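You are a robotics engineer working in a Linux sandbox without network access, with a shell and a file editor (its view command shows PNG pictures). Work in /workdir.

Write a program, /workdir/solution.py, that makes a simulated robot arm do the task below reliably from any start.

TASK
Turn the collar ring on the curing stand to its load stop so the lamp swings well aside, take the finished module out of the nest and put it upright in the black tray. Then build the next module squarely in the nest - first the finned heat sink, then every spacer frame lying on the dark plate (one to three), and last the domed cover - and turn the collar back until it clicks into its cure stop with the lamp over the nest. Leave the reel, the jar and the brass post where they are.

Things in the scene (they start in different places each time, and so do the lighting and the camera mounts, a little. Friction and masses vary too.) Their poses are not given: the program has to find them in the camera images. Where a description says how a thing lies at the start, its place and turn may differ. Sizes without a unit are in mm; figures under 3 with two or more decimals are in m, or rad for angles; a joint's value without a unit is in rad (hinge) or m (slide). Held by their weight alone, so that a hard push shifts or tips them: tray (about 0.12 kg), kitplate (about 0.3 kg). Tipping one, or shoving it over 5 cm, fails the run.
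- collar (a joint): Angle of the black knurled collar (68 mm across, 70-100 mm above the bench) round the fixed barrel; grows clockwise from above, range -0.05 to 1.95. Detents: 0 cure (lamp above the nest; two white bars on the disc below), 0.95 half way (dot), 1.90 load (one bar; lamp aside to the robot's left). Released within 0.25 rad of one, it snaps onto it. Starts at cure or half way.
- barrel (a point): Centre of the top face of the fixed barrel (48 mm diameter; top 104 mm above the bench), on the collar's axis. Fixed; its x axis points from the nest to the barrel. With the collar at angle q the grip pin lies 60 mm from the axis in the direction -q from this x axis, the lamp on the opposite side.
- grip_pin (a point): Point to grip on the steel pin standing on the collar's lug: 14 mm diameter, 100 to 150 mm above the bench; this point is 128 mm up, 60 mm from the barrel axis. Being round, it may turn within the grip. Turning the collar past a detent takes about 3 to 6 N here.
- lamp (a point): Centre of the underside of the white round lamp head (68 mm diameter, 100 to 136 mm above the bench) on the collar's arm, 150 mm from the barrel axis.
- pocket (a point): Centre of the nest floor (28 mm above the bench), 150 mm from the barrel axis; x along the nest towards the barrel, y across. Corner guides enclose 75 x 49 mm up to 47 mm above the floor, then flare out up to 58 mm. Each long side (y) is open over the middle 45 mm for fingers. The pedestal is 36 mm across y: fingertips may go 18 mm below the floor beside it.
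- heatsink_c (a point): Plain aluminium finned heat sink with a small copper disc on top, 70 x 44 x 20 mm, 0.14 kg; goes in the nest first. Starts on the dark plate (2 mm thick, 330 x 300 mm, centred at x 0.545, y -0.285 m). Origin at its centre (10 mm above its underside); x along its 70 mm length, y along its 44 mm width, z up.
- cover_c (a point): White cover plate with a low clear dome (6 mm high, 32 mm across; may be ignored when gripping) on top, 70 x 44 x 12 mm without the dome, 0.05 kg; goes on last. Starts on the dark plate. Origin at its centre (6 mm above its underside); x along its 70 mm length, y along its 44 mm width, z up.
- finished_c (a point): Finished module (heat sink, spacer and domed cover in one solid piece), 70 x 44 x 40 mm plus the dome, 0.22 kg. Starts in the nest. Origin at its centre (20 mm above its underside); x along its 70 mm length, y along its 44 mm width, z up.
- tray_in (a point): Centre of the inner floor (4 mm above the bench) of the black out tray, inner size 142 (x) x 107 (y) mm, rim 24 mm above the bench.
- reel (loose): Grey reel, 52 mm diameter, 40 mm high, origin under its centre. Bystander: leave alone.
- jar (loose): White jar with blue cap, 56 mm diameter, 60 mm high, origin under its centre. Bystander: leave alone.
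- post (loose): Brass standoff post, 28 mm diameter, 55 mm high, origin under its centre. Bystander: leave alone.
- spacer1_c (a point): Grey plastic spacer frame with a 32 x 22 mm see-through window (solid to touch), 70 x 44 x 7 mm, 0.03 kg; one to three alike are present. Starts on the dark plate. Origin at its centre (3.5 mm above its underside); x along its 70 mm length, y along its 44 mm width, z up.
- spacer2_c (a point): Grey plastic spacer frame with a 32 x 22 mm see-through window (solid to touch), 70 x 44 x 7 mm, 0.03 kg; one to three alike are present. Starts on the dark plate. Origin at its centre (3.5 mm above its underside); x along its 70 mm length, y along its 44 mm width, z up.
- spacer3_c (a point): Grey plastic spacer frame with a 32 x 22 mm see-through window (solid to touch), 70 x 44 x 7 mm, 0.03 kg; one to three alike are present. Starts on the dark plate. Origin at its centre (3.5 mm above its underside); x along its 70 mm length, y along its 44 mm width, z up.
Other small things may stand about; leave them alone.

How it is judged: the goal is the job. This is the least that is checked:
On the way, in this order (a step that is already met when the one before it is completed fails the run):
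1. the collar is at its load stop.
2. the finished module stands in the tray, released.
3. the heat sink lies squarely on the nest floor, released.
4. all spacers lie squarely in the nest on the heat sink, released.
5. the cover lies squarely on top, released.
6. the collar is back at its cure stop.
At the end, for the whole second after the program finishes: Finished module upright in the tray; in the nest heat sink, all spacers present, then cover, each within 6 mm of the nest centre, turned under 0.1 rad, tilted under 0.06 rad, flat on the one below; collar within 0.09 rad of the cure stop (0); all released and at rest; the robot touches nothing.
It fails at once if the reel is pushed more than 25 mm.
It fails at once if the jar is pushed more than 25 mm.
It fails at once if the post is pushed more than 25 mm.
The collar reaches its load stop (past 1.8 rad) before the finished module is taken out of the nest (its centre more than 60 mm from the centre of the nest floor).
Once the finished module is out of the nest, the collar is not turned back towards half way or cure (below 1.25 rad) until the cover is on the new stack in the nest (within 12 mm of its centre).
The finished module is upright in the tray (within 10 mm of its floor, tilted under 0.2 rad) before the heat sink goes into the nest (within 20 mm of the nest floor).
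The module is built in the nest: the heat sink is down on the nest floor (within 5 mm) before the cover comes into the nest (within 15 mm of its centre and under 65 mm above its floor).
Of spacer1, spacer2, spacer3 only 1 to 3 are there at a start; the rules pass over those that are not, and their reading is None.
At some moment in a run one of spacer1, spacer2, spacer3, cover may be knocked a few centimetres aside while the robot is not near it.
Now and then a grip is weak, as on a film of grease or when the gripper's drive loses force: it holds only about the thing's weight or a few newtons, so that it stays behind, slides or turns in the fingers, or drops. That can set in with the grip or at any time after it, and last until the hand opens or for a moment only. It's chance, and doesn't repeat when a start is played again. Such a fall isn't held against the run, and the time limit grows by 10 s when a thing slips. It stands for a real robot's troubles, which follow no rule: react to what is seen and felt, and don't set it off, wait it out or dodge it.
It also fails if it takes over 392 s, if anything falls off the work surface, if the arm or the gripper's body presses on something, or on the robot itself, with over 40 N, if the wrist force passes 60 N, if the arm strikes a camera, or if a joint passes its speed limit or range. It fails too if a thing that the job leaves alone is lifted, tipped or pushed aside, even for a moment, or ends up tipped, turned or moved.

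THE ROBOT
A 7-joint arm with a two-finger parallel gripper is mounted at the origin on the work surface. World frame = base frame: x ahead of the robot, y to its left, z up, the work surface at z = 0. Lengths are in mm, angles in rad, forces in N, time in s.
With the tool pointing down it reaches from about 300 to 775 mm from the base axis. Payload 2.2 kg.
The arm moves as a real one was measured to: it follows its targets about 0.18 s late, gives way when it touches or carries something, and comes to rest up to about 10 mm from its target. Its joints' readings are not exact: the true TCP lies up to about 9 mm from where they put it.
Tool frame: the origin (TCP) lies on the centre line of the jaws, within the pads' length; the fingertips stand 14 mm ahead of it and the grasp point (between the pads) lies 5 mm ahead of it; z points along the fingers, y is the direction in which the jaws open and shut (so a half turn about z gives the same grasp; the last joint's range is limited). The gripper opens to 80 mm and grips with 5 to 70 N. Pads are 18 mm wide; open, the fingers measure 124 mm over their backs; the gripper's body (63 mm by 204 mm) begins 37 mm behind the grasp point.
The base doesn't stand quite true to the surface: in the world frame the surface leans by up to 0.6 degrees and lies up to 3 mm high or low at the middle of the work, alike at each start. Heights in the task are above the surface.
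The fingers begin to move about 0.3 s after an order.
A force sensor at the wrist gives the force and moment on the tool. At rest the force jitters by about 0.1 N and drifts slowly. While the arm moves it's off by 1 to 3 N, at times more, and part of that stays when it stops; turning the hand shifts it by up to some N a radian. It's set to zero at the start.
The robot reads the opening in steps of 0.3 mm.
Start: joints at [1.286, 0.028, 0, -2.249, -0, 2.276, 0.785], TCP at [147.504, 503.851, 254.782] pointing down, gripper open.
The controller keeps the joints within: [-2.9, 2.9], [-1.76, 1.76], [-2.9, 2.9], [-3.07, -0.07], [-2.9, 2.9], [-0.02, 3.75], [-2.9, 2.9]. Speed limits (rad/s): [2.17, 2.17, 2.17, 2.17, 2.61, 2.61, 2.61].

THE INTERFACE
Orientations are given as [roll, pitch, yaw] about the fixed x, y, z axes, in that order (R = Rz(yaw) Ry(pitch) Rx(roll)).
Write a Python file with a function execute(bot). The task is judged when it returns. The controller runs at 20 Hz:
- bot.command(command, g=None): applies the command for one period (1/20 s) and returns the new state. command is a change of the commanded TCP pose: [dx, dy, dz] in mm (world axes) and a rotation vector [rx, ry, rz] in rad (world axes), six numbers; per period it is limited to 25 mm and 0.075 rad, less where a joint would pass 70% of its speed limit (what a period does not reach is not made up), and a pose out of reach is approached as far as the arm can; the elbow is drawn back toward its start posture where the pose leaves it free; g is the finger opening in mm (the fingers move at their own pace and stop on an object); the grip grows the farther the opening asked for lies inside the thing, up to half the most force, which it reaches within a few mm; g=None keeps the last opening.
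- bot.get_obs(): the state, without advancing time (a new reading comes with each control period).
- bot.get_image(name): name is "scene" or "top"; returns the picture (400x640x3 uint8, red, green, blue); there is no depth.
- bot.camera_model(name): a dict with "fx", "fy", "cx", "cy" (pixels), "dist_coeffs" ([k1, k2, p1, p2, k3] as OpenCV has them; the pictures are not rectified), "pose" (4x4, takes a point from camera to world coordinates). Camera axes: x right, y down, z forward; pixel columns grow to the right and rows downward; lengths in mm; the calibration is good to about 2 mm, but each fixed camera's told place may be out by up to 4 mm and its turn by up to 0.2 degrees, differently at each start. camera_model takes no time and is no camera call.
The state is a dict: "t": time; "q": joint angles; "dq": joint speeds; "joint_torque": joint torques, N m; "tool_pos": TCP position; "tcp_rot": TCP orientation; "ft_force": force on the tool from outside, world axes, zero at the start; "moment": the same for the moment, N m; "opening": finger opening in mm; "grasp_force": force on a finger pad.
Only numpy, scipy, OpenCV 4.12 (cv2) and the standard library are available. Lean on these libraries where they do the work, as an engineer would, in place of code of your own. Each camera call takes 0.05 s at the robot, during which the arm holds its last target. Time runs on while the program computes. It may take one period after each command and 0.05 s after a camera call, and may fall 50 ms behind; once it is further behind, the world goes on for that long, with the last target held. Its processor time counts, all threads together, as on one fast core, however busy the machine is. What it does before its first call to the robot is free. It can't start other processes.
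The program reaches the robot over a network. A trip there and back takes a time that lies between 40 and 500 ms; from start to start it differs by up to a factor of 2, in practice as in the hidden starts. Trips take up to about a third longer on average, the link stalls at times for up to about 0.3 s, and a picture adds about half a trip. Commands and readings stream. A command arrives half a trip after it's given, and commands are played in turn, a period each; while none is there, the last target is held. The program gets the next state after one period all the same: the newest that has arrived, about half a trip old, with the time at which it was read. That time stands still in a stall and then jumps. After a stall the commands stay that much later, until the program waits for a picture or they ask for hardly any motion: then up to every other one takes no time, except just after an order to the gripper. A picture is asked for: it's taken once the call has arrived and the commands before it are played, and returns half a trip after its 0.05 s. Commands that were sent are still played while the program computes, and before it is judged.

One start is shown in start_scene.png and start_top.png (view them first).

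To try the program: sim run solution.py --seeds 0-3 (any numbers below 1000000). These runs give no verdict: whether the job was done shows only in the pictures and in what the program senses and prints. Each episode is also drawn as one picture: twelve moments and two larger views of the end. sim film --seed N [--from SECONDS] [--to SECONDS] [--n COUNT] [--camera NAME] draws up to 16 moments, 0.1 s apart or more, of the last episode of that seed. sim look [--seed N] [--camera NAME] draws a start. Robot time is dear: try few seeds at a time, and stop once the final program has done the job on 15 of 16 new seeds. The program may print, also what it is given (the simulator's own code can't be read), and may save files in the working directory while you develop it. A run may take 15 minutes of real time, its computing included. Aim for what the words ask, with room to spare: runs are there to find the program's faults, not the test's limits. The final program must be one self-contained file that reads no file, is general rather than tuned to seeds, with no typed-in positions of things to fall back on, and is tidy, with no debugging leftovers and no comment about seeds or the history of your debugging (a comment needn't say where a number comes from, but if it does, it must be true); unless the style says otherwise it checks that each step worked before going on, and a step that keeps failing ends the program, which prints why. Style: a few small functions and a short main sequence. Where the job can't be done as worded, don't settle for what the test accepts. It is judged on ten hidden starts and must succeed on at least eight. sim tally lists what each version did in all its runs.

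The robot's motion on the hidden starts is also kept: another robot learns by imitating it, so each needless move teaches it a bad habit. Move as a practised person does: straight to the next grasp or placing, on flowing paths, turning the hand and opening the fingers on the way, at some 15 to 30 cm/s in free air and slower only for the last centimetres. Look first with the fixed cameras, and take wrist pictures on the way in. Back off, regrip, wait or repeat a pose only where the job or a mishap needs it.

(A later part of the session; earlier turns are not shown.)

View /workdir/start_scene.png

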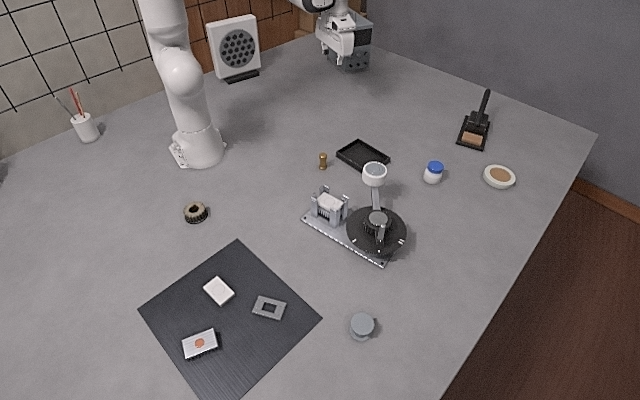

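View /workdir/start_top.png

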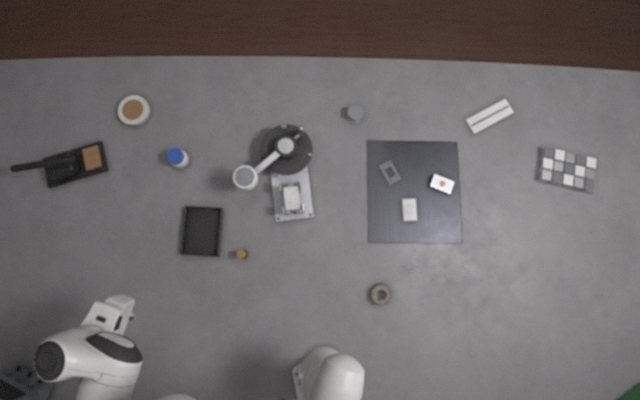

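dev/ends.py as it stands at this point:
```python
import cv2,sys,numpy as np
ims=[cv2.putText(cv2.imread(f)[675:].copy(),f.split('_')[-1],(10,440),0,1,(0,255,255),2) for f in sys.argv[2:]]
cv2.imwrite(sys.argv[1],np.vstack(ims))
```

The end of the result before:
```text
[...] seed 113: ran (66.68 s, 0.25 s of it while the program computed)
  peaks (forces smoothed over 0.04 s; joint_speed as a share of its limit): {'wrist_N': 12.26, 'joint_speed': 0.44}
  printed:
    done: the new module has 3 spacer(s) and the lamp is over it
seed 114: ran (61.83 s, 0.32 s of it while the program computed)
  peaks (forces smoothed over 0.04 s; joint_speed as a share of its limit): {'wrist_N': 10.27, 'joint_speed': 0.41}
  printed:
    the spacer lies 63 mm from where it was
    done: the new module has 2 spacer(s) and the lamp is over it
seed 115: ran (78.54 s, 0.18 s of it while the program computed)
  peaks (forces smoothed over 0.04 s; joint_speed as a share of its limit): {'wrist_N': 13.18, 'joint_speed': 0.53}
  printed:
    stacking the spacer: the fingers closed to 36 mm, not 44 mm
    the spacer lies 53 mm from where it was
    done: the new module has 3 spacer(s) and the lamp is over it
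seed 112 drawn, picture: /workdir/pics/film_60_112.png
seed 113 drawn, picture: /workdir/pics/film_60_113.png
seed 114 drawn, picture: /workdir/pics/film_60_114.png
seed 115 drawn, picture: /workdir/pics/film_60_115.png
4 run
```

```bash
cd /workdir; python3 dev/ends.py pics/e1.png pics/film_60_11{2,3,4,5}.png; sim run solution.py --seeds 116-119
```

View /workdir/pics/e1.png

```text
seed 116: ran (61.07 s, 0.32 s of it while the program computed)
  peaks (forces smoothed over 0.04 s; joint_speed as a share of its limit): {'wrist_N': 10.5, 'joint_speed': 0.53}
  printed:
    done: the new module has 2 spacer(s) and the lamp is over it
seed 117: ran (73.47 s, 0.33 s of it while the program computed)
  peaks (forces smoothed over 0.04 s; joint_speed as a share of its limit): {'wrist_N': 10.6, 'joint_speed': 0.51}
  printed:
    stacking the spacer: it slipped from the fingers
    the spacer lies 1 mm from where it was
    done: the new module has 3 spacer(s) and the lamp is over it
seed 118: ran (73.77 s, 0.29 s of it while the program computed)
  peaks (forces smoothed over 0.04 s; joint_speed as a share of its limit): {'wrist_N': 10.76, 'joint_speed': 0.46}
  printed:
    the spacer lies 53 mm from where it was
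    stacking the spacer: it slipped from the fingers
    the spacer lies 1 mm from where it was
    done: the new module has 2 spacer(s) and the lamp is over it
seed 119: ran (67.43 s, 0.22 s of it while the program computed)
  peaks (forces smoothed over 0.04 s; joint_speed as a share of its limit): {'wrist_N': 9.05, 'joint_speed': 0.4}
  printed:
    the spacer lies 55 mm from where it was
    done: the new module has 3 spacer(s) and the lamp is over it
seed 116 drawn, picture: /workdir/pics/film_64_116.png
seed 117 drawn, picture: /workdir/pics/film_64_117.png
seed 118 drawn, picture: /workdir/pics/film_64_118.png
seed 119 drawn, picture: /workdir/pics/film_64_119.png
4 run
```

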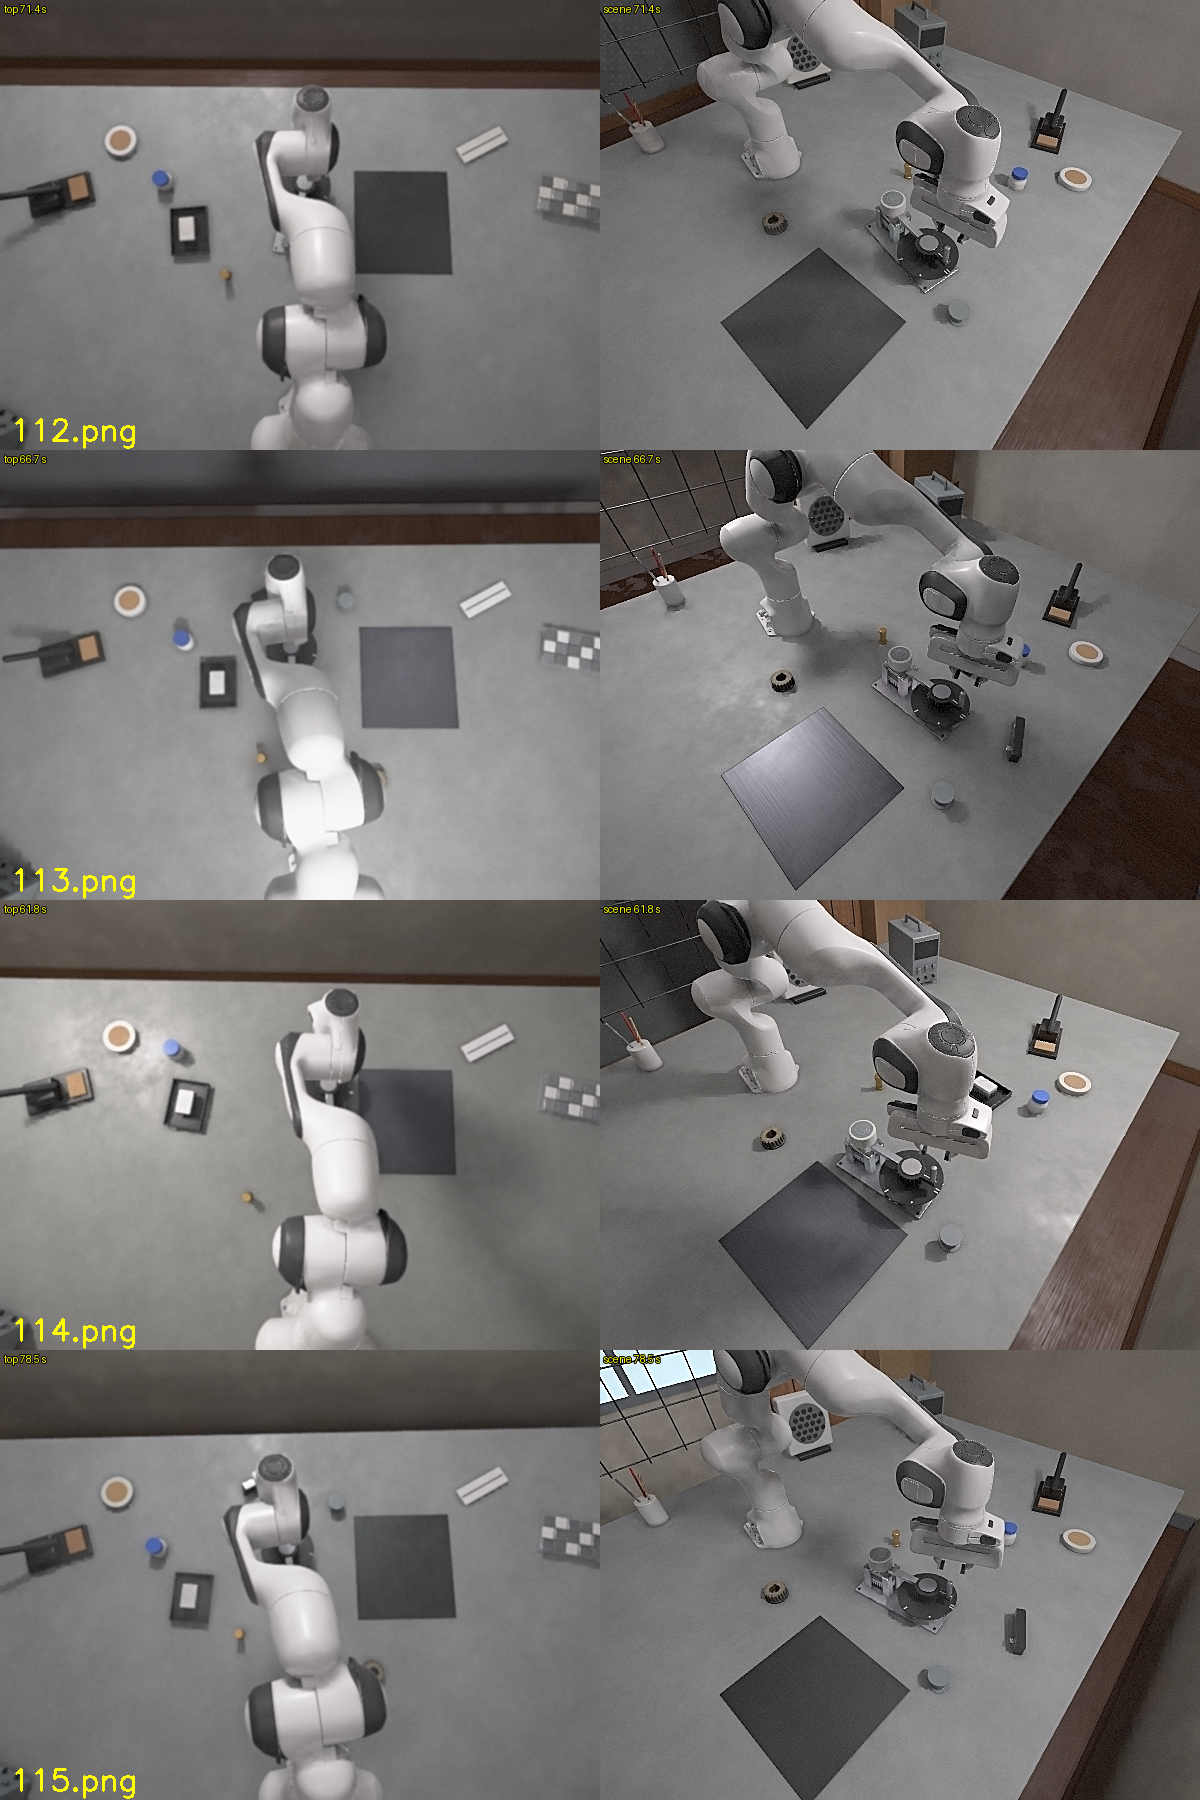

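```bash
cd /workdir; python3 dev/ends.py pics/e1.png pics/film_64_11{6,7,8,9}.png; sim run solution.py --seeds 120-123
```

View /workdir/pics/e1.png

```text
seed 120: ran (66.63 s, 0.48 s of it while the program computed)
  peaks (forces smoothed over 0.04 s; joint_speed as a share of its limit): {'wrist_N': 9.9, 'joint_speed': 0.48}
  printed:
    done: the new module has 2 spacer(s) and the lamp is over it
seed 121: ran (82.51 s, 0.47 s of it while the program computed)
  peaks (forces smoothed over 0.04 s; joint_speed as a share of its limit): {'wrist_N': 11.46, 'joint_speed': 0.44}
  printed:
    stacking the heat sink: it slipped from the fingers
    the heat sink lies 3 mm from where it was
    stacking the cover: it slipped from the fingers
    the cover lies 2 mm from where it was
    done: the new module has 3 spacer(s) and the lamp is over it
seed 122: ran (54.73 s, 0.18 s of it while the program computed)
  peaks (forces smoothed over 0.04 s; joint_speed as a share of its limit): {'wrist_N': 11.41, 'joint_speed': 0.42}
  printed:
    done: the new module has 1 spacer(s) and the lamp is over it
seed 123: ran (71.44 s, 0.41 s of it while the program computed)
  peaks (forces smoothed over 0.04 s; joint_speed as a share of its limit): {'wrist_N': 10.7, 'joint_speed': 0.46}
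  printed:
    stacking the spacer: it slipped from the fingers
    the spacer lies 5 mm from where it was
    done: the new module has 2 spacer(s) and the lamp is over it
seed 120 drawn, picture: /workdir/pics/film_68_120.png
seed 121 drawn, picture: /workdir/pics/film_68_121.png
seed 122 drawn, picture: /workdir/pics/film_68_122.png
seed 123 drawn, picture: /workdir/pics/film_68_123.png
4 run
```

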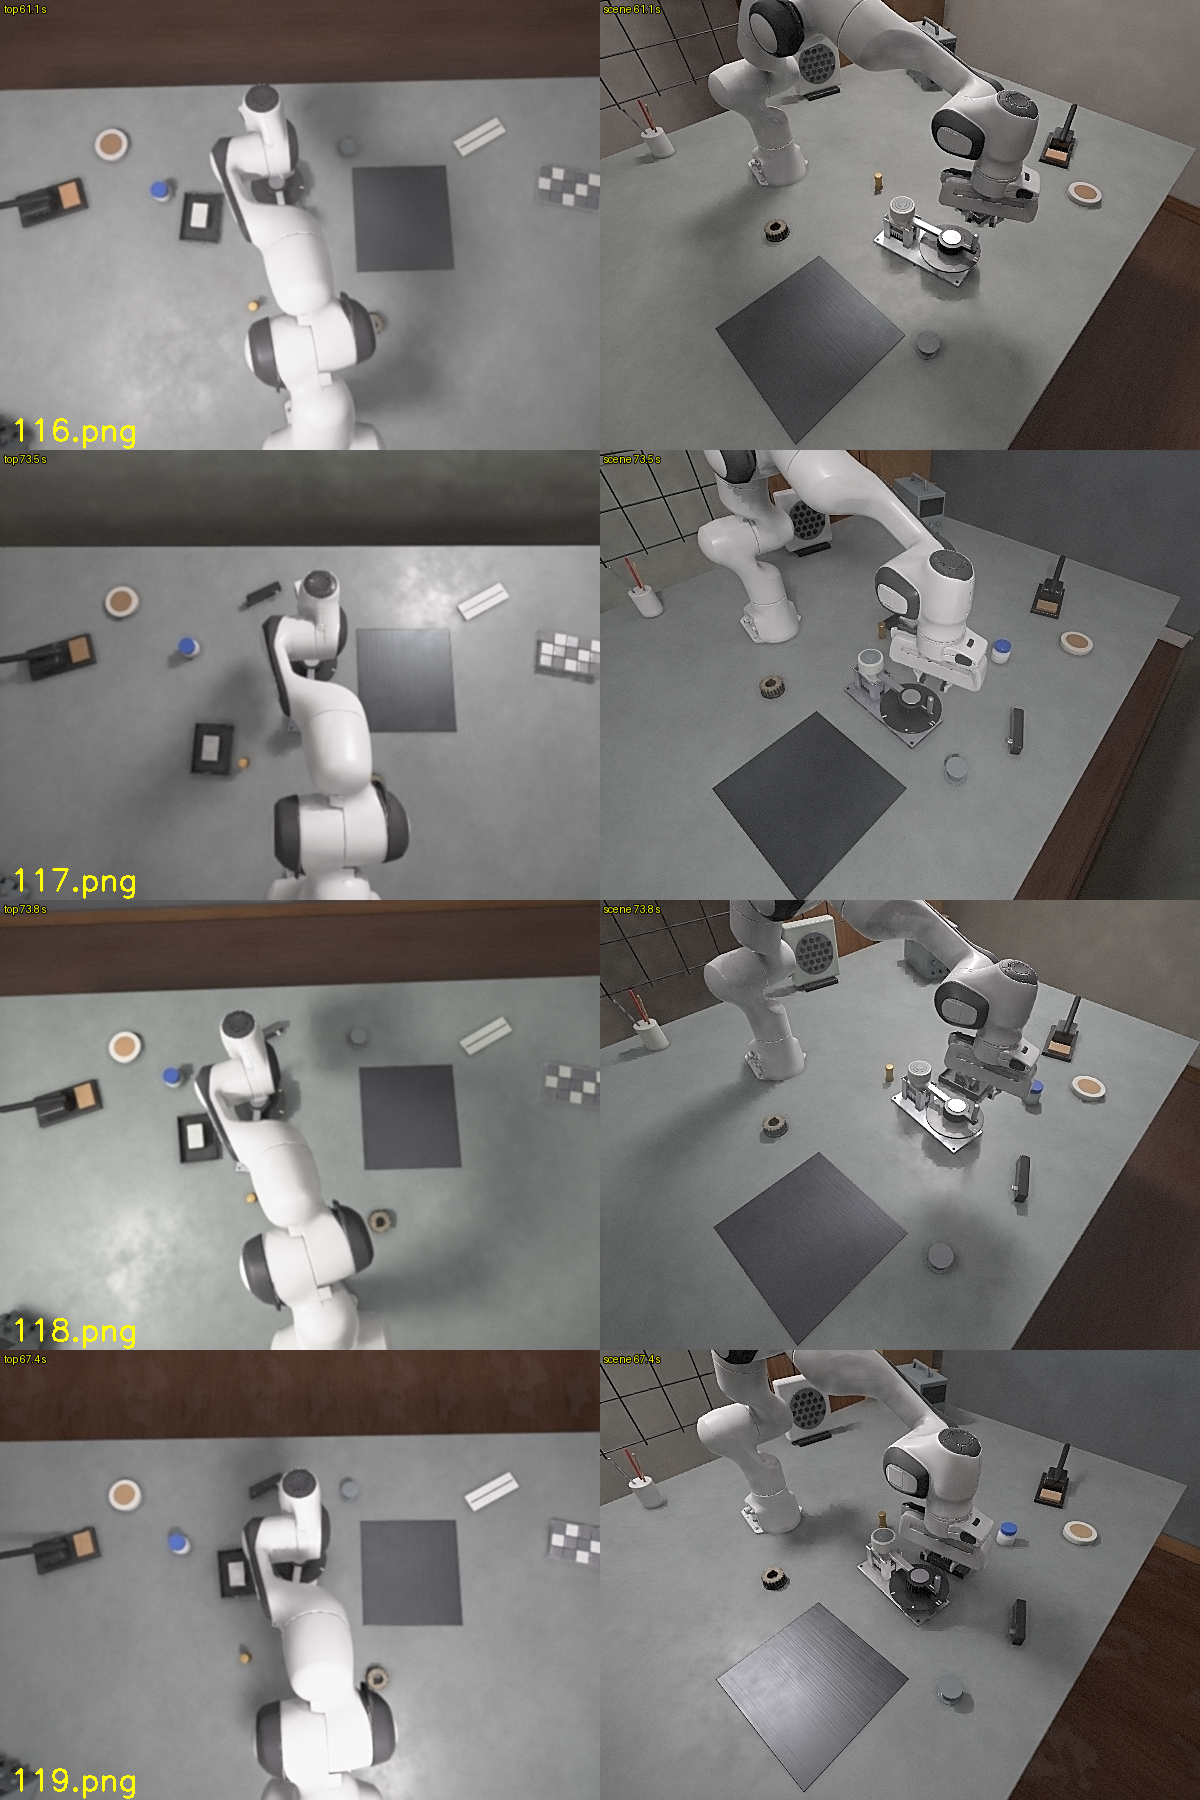

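```bash
cd /workdir; python3 dev/ends.py pics/e1.png pics/film_68_12{0,1,2,3}.png; sim run solution.py --seeds 124-127; python3 dev/ends.py pics/e2.png pics/film_*_12{4,5,6,7}.png; sim tally | tail -6
```

View /workdir/pics/e1.png

View /workdir/pics/e2.png

```text
seed 124: ran (50.36 s, 0.26 s of it while the program computed)
  peaks (forces smoothed over 0.04 s; joint_speed as a share of its limit): {'wrist_N': 10.57, 'joint_speed': 0.6}
  printed:
    the cover lies 59 mm from where it was
    done: the new module has 1 spacer(s) and the lamp is over it
seed 125: ran (68.91 s, 0.35 s of it while the program computed)
  peaks (forces smoothed over 0.04 s; joint_speed as a share of its limit): {'wrist_N': 10.78, 'joint_speed': 0.52}
  printed:
    stacking the heat sink: it slipped from the fingers
    the heat sink lies 0 mm from where it was
    done: the new module has 2 spacer(s) and the lamp is over it
seed 126: ran (74.48 s, 0.36 s of it while the program computed)
  peaks (forces smoothed over 0.04 s; joint_speed as a share of its limit): {'wrist_N': 12.37, 'joint_speed': 0.53}
  printed:
    the spacer lies 69 mm from where it was
    done: the new module has 3 spacer(s) and the lamp is over it
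seed 127: ran (55.5 s, 0.31 s of it while the program computed)
  peaks (forces smoothed over 0.04 s; joint_speed as a share of its limit): {'wrist_N': 11.68, 'joint_speed': 0.54}
  printed:
    the cover lies 70 mm from where it was
    done: the new module has 1 spacer(s) and the lamp is over it
seed 124 drawn, picture: /workdir/pics/film_72_124.png
seed 125 drawn, picture: /workdir/pics/film_72_125.png
seed 126 drawn, picture: /workdir/pics/film_72_126.png
seed 127 drawn, picture: /workdir/pics/film_72_127.png
4 run
version 15, solution.py: 12 runs, on seeds 100-111; peak wrist force 13 N, highest fall 62 mm, largest shift of a thing to be left alone 0 mm
version 16, dev/try.py: 1 runs, on seeds 104; peak wrist force 11 N, highest fall 0 mm, largest shift of a thing to be left alone 0 mm
version 17, dev/try.py: 2 runs, on seeds 109,111; peak wrist force 7 N, highest fall 0 mm, largest shift of a thing to be left alone 0 mm
version 18, dev/try.py: 1 runs, on seeds 104; peak wrist force 14 N, highest fall 0 mm, largest shift of a thing to be left alone 0 mm
version 19, dev/try.py: 1 runs, on seeds 104; peak wrist force 13 N, highest fall 0 mm, largest shift of a thing to be left alone 0 mm
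version 20, solution.py as it stands: 16 runs, on seeds 112-127; peak wrist force 13 N, highest fall 0 mm, largest shift of a thing to be left alone 0 mm
```

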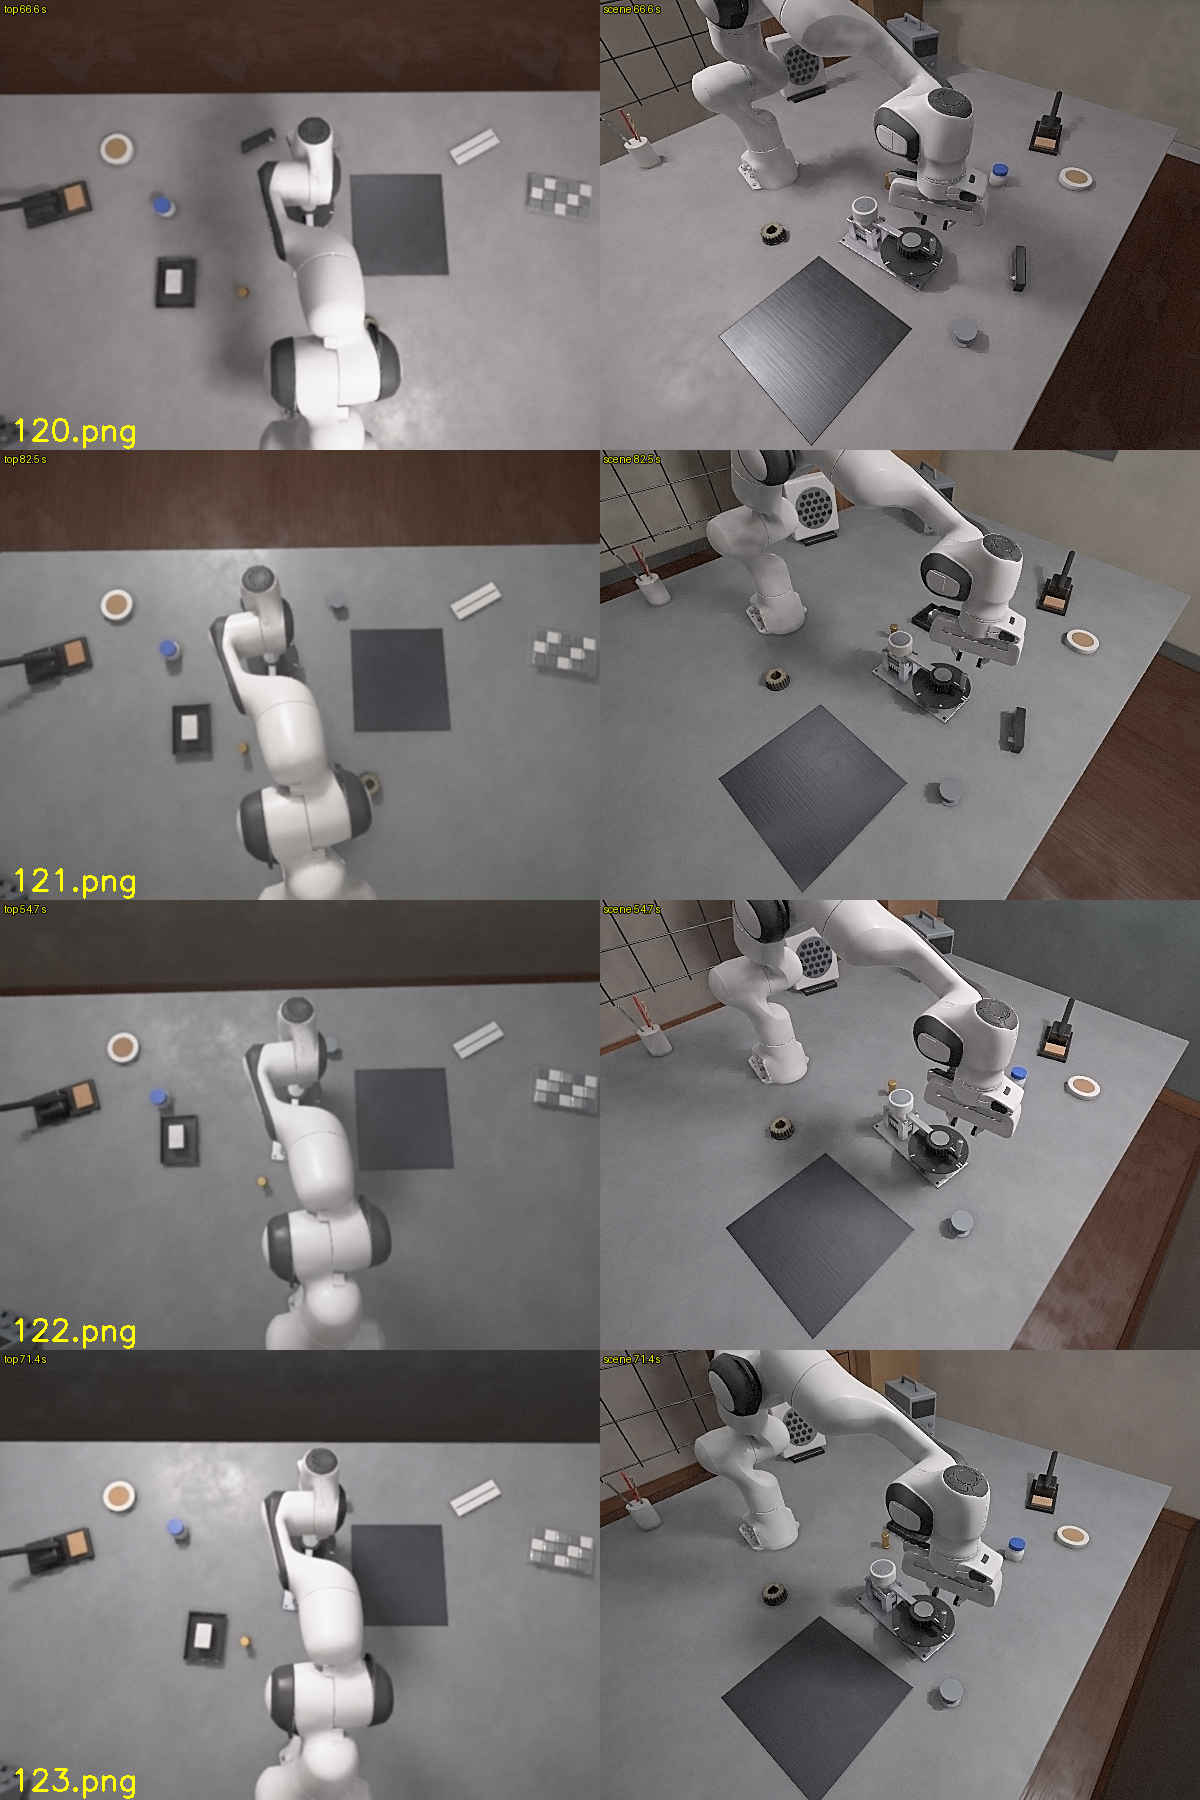

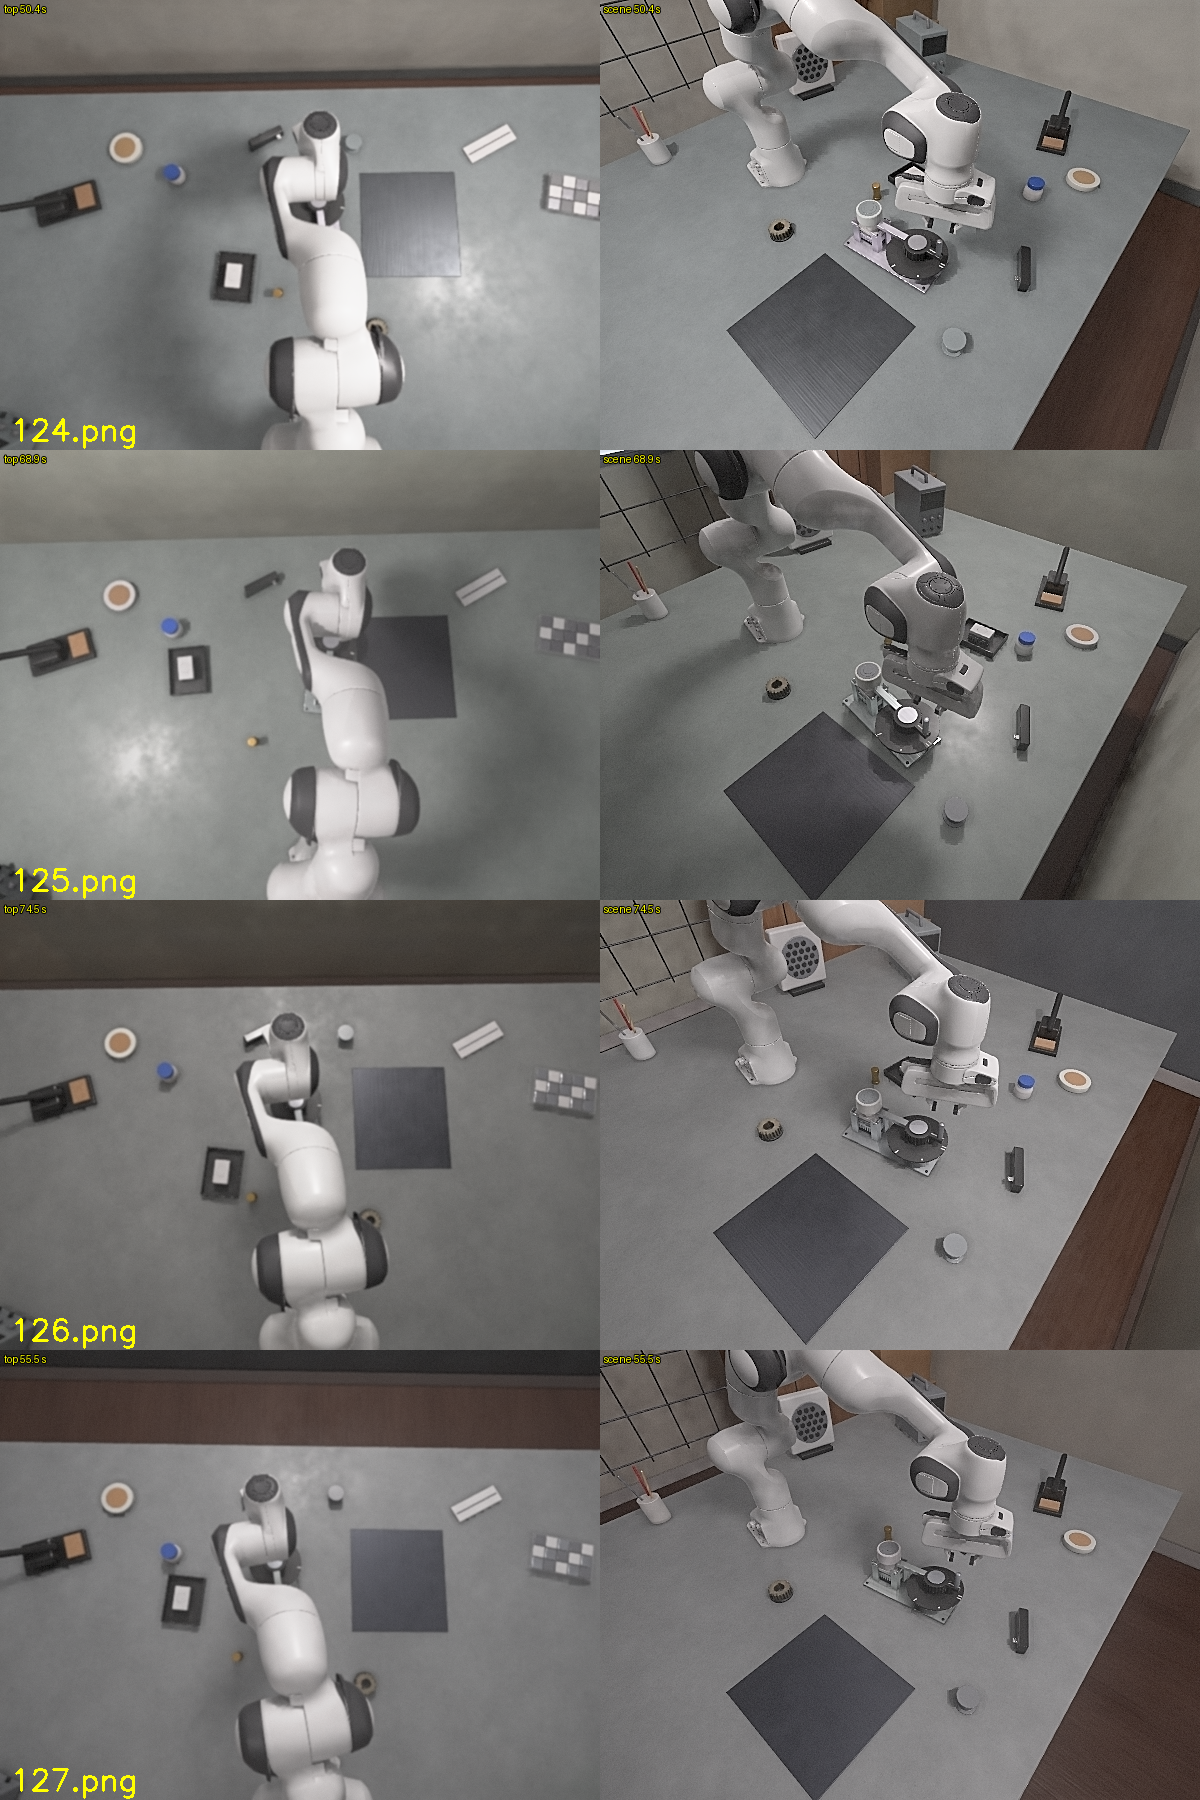

